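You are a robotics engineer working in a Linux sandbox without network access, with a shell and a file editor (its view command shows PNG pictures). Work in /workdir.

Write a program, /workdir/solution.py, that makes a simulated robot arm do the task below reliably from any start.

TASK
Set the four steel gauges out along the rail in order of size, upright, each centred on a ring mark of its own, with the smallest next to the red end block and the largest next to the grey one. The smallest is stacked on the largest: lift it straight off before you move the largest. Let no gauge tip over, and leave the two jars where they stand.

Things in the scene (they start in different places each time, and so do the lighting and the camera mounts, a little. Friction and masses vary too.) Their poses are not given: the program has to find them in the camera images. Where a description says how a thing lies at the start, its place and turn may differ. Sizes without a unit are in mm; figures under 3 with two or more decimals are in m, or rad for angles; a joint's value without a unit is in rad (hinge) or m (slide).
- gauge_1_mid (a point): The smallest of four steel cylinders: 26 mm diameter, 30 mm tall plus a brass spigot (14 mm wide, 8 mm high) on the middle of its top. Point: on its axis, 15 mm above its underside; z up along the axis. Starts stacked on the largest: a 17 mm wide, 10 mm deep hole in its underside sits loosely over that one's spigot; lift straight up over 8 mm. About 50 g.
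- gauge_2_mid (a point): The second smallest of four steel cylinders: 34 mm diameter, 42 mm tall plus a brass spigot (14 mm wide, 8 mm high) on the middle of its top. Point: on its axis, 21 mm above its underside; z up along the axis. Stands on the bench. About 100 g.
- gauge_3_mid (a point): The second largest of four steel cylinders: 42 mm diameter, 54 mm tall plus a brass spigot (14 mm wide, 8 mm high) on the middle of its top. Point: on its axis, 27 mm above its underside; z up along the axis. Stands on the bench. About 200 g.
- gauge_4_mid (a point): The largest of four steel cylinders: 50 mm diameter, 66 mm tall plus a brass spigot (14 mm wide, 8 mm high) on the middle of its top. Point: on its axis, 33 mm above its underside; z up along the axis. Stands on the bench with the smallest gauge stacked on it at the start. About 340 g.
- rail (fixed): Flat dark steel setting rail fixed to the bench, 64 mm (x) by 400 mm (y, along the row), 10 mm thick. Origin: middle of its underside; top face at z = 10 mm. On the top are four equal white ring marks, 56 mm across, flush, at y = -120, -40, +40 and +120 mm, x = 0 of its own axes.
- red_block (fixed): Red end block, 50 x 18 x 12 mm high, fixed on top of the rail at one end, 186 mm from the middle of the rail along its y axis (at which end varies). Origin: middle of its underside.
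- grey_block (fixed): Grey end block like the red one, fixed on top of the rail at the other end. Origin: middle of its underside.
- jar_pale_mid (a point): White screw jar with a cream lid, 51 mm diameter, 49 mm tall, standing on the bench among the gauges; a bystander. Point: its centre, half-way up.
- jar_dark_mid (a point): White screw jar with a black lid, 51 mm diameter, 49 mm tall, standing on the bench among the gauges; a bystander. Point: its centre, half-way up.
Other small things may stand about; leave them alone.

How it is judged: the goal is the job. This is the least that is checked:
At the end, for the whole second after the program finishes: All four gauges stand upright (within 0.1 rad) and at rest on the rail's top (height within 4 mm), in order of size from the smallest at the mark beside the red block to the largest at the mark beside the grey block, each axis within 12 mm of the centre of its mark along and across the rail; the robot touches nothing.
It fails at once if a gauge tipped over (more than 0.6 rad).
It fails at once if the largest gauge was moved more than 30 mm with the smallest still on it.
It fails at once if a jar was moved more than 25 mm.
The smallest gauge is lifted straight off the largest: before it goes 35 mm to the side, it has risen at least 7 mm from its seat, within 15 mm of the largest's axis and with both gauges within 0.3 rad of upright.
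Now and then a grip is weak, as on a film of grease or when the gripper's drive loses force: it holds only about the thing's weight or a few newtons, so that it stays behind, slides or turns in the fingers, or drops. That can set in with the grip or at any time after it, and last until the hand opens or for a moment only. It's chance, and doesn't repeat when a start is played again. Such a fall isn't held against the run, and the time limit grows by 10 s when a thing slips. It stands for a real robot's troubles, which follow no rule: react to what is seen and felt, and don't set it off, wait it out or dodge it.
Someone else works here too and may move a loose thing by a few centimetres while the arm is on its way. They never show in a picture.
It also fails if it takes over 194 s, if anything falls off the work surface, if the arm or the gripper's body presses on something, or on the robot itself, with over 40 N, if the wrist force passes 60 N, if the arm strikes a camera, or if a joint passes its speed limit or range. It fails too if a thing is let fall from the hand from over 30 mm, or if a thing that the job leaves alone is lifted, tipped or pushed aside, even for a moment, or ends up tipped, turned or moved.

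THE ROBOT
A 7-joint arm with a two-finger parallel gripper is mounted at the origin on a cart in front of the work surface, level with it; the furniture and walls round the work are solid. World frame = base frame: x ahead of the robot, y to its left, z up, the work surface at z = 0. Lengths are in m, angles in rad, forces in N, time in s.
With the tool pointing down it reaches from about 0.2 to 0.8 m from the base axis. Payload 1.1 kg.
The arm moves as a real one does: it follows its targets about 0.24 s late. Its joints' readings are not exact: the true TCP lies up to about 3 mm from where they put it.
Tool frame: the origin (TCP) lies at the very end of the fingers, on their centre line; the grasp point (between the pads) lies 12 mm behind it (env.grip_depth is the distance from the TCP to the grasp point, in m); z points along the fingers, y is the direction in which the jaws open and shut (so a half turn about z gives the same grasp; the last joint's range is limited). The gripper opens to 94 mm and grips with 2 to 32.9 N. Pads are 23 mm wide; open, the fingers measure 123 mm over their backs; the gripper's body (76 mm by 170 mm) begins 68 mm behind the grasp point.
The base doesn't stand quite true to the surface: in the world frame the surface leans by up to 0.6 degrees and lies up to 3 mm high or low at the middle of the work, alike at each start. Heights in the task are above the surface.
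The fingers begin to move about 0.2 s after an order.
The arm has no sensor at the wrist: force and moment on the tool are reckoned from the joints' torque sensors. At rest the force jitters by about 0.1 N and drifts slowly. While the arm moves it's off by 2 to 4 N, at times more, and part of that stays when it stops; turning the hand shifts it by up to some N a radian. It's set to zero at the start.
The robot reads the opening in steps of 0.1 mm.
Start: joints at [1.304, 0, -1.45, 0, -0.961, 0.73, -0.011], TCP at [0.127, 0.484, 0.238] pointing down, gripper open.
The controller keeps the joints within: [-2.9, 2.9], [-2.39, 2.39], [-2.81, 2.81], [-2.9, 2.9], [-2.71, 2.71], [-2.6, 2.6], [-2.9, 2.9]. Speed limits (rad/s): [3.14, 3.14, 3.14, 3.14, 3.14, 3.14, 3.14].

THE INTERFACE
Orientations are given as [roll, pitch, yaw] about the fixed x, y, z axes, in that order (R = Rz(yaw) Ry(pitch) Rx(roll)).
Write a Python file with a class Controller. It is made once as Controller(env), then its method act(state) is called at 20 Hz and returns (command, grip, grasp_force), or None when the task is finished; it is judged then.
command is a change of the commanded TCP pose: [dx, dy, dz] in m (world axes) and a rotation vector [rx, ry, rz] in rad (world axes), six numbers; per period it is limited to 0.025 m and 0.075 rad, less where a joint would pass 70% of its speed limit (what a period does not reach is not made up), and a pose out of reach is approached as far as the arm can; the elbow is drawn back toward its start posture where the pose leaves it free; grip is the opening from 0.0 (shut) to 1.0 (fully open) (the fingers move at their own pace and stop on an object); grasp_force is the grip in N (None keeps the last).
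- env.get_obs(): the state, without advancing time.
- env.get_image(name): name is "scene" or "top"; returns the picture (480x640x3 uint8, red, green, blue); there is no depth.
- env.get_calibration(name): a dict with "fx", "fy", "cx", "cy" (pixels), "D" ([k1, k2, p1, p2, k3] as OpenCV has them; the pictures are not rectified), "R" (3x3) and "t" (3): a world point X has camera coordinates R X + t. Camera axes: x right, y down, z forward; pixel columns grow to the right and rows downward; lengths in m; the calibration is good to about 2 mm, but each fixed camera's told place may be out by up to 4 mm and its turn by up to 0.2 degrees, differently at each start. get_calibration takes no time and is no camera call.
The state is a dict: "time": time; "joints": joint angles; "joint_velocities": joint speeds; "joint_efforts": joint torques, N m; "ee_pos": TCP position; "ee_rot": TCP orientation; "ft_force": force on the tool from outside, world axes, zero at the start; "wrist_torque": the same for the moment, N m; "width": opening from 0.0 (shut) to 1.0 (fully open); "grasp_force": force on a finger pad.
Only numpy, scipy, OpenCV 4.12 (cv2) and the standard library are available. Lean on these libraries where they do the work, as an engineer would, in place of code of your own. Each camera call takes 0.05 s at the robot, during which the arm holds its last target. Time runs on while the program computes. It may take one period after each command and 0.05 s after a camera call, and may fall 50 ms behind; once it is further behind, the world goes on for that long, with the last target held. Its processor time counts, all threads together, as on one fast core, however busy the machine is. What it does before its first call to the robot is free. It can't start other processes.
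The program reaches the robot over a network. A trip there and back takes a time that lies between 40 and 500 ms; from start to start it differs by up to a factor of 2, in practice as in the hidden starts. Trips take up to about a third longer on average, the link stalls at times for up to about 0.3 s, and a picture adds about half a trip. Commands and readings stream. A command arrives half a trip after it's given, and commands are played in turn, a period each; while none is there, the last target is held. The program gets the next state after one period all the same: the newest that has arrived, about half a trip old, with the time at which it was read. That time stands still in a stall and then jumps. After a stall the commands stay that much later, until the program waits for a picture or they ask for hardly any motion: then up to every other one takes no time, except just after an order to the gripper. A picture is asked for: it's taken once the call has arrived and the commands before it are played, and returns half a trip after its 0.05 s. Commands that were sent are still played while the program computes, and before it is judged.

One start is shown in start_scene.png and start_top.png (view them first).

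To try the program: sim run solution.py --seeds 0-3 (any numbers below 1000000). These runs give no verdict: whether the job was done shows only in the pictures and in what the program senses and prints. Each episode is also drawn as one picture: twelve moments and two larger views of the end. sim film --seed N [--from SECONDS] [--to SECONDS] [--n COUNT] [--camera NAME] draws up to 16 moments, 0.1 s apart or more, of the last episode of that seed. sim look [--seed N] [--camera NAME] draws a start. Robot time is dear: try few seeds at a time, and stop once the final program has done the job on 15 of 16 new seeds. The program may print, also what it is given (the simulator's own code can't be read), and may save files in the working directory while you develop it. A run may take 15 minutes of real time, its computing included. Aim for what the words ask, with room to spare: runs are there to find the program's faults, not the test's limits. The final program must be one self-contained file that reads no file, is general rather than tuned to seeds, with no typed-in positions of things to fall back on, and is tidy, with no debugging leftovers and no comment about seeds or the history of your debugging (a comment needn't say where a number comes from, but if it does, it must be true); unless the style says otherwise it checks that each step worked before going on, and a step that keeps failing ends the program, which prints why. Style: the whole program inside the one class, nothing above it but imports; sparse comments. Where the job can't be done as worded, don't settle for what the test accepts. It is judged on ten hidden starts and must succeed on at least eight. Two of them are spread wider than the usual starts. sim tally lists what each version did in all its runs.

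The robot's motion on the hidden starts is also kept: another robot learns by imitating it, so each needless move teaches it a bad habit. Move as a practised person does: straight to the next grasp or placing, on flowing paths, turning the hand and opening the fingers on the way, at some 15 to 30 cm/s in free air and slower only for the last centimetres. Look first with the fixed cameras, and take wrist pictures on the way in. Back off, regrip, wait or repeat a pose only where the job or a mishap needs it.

View /workdir/start_scene.png

View /workdir/start_top.png

```bash
cd /workdir; ls -la; sim --help; sim run --help; sim look --help; sim film --help; nproc; python3 -V
```

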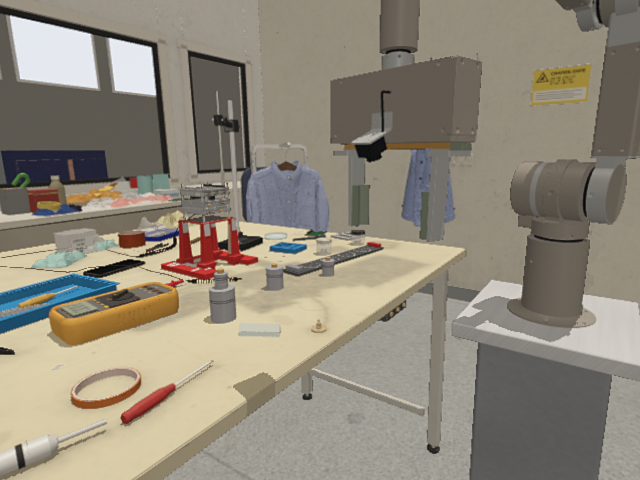

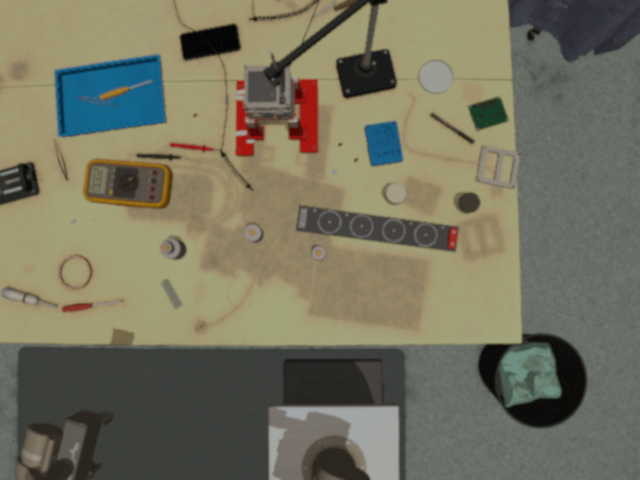

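```text
total 724
drwxr-xr-x  3 agent agent   4096 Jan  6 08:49 .
drwxr-xr-x 23 root  root    4096 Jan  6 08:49 ..
drwxr-xr-x  2 agent agent   4096 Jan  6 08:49 pics
-rw-r--r--  1 agent agent 375428 Jan  1  1970 start_scene.png
-rw-r--r--  1 agent agent 348395 Jan  1  1970 start_top.png
usage: sim [-h] {run,look,film,tally} ...

positional arguments:
  {run,look,film,tally}

options:
  -h, --help            show this help message and exit
usage: sim run [-h] [--seeds SEEDS] [--film] program

positional arguments:
  program

options:
  -h, --help     show this help message and exit
  --seeds SEEDS
  --film
usage: sim look [-h] [--seed SEED] [--camera CAMERA]

options:
  -h, --help       show this help message and exit
  --seed SEED
  --camera CAMERA
usage: sim film [-h] [--seed SEED] [--from START] [--to STOP] [--n N]
                [--camera CAMERA]

options:
  -h, --help       show this help message and exit
  --seed SEED
  --from START
  --to STOP
  --n N
  --camera CAMERA
4
Python 3.13.15
```

```bash
cd /workdir; for s in 1 2 3; do sim look --seed $s; done; ls pics; sim tally; python3 -c "import numpy,scipy,cv2;print(numpy.__version__,scipy.__version__,cv2.__version__)"; pip list 2>/dev/null
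```

```text
picture: /workdir/pics/look_1.png
picture: /workdir/pics/look_2.png
picture: /workdir/pics/look_3.png
look_1.png
look_2.png
look_3.png
no runs yet
2.3.5 1.16.1 4.12.0
```

View /workdir/pics/look_1.png

View /workdir/pics/look_2.png

View /workdir/pics/look_3.png

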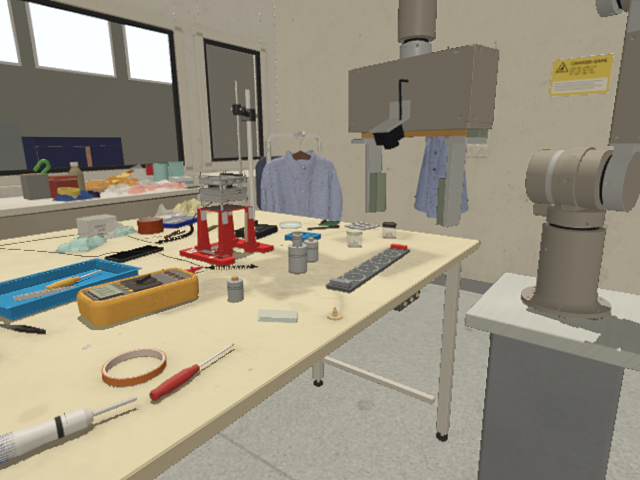

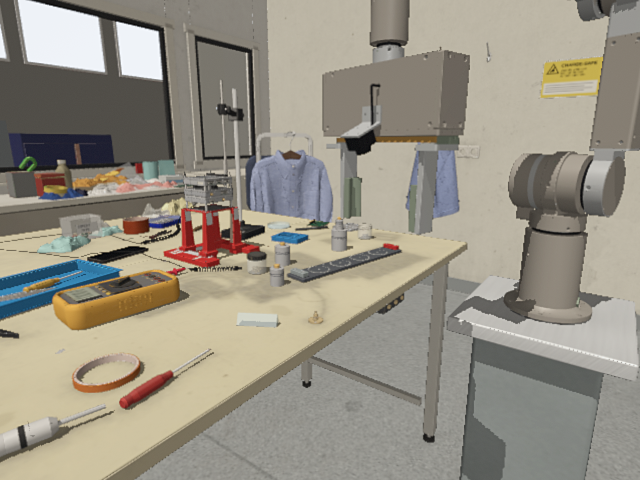

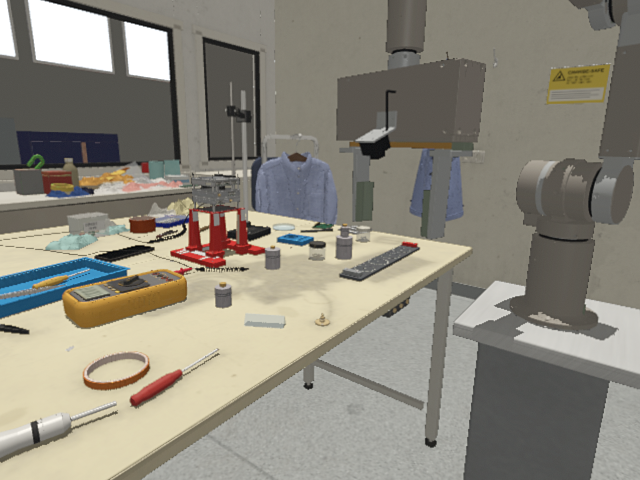

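```bash
cd /workdir; mkdir -p data; cat > cap.py <<'E'
import numpy as np, cv2, pickle, glob, time
class Controller:
    def __init__(s, env):
        s.env=env
        n=len(glob.glob('data/c*.pkl'))
        d={}
        print([a for a in dir(env) if not a.startswith('_')], env.grip_depth)
        o=env.get_obs()
        for c in ('top','scene'):
            d[c]=[env.get_image(c) for _ in range(2)]
            d[c+'_cal']=env.get_calibration(c)
            print(env.get_obs()['time'])
        d['obs']=o
        if n==0: print(o, d['top_cal'], d['scene_cal'])
        pickle.dump(d,open('data/c%d.pkl'%n,'wb'))
    def act(s,st): return None
E
for s in 0 1 2 3 4 5; do sim run cap.py --seeds $s; done; ls data pics
```

```text
seed 0: ran (2.68 s)
  peaks (forces smoothed over 0.04 s; joint_speed as a share of its limit): {'wrist_N': 0.03, 'joint_speed': 0.0}
  printed:
    ['PlanningError', 'get_calibration', 'get_image', 'get_obs', 'grip_depth'] 0.0115
    0.5917
    1.2917
    {'time': 0.0, 'joints': array([ 1.30349145e+00,  9.80287997e-04, -1.45151644e+00,  8.95032343e-05,
           -9.61322213e-01,  7.29596072e-01, -1.04948604e-02]), 'joint_velocities': array([-0.00235479, -0.00104726, -0.00172844,  0.00028692,  0.00089501,
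            0.0034475 ,  0.00045242]), 'joint_efforts': array([ 1.21088254e-01, -2.04623910e+01,  2.05677769e+01, -4.28386759e-01,
            1.35077368e+00, -6.95132321e-03,  1.11888324e-02]), 'ee_pos': array([0.12683329, 0.48318262, 0.23767703]), 'ee_rot': array([ 3.14148466e+00, -1.82132623e-03, -1.82759560e+00]), 'ft_force': array([0., 0., 0.]), 'wrist_torque': array([-0.00140651, -0.00090978, -0.00211562]), 'grasp_force': 0.0, 'width': 1.00038306022558} {'fx': 569.818315854896, 'fy': 569.818315854896, 'cx': 328.4875133114368, 'cy': 231.04954918123542, 'D': array([-0.10339376,  0.        ,  0.        ,  0.        ,  0.        ]), 'R': array([[ 4.09190325e-03, -9.99991608e-01,  2.02004005e-04],
           [-9.96067896e-01, -4.09372488e-03, -8.84985153e-02],
           [ 8.84985995e-02,  1.60917658e-04, -9.96076288e-01]]), 't': array([0.03283128, 0.57135637, 1.34115235])} {'fx': 405.692727061391, 'fy': 405.692727061391, 'cx': 326.82085446601826, 'cy': 236.26973464503774, 'D': array([0.0154735, 0.       , 0.       , 0.       , 0.       ]), 'R': array([[-0.82612044, -0.56249548, -0.03352408],
           [-0.09722008,  0.20088   , -0.97477971],
           [ 0.55504349, -0.80202622, -0.22063693]]), 't': array([0.44682813, 0.12135649, 0.84093523])}
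1 run
seed 1: ran (2.47 s)
  peaks (forces smoothed over 0.04 s; joint_speed as a share of its limit): {'wrist_N': 0.03, 'joint_speed': 0.0}
  printed:
    ['PlanningError', 'get_calibration', 'get_image', 'get_obs', 'grip_depth'] 0.0115
    0.5167
    1.0833
1 run
seed 2: ran (2.33 s)
  peaks (forces smoothed over 0.04 s; joint_speed as a share of its limit): {'wrist_N': 0.03, 'joint_speed': 0.0}
  printed:
    ['PlanningError', 'get_calibration', 'get_image', 'get_obs', 'grip_depth'] 0.0115
    0.4417
    0.9583
1 run
seed 3: ran (2.27 s)
  peaks (forces smoothed over 0.04 s; joint_speed as a share of its limit): {'wrist_N': 0.03, 'joint_speed': 0.0}
  printed:
    ['PlanningError', 'get_calibration', 'get_image', 'get_obs', 'grip_depth'] 0.0115
    0.425
    0.9083
1 run
seed 4: ran (2.19 s)
  peaks (forces smoothed over 0.04 s; joint_speed as a share of its limit): {'wrist_N': 0.03, 'joint_speed': 0.0}
  printed:
    ['PlanningError', 'get_calibration', 'get_image', 'get_obs', 'grip_depth'] 0.0115
    0.3917
    0.8333
1 run
seed 5: ran (2.28 s)
  peaks (forces smoothed over 0.04 s; joint_speed as a share of its limit): {'wrist_N': 0.03, 'joint_speed': 0.0}
  printed:
    ['PlanningError', 'get_calibration', 'get_image', 'get_obs', 'grip_depth'] 0.0115
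    0.425
    0.925
1 run
data:
c0.pkl
c1.pkl
c2.pkl
c3.pkl
c4.pkl
c5.pkl

pics:
look_1.png
look_2.png
look_3.png
```

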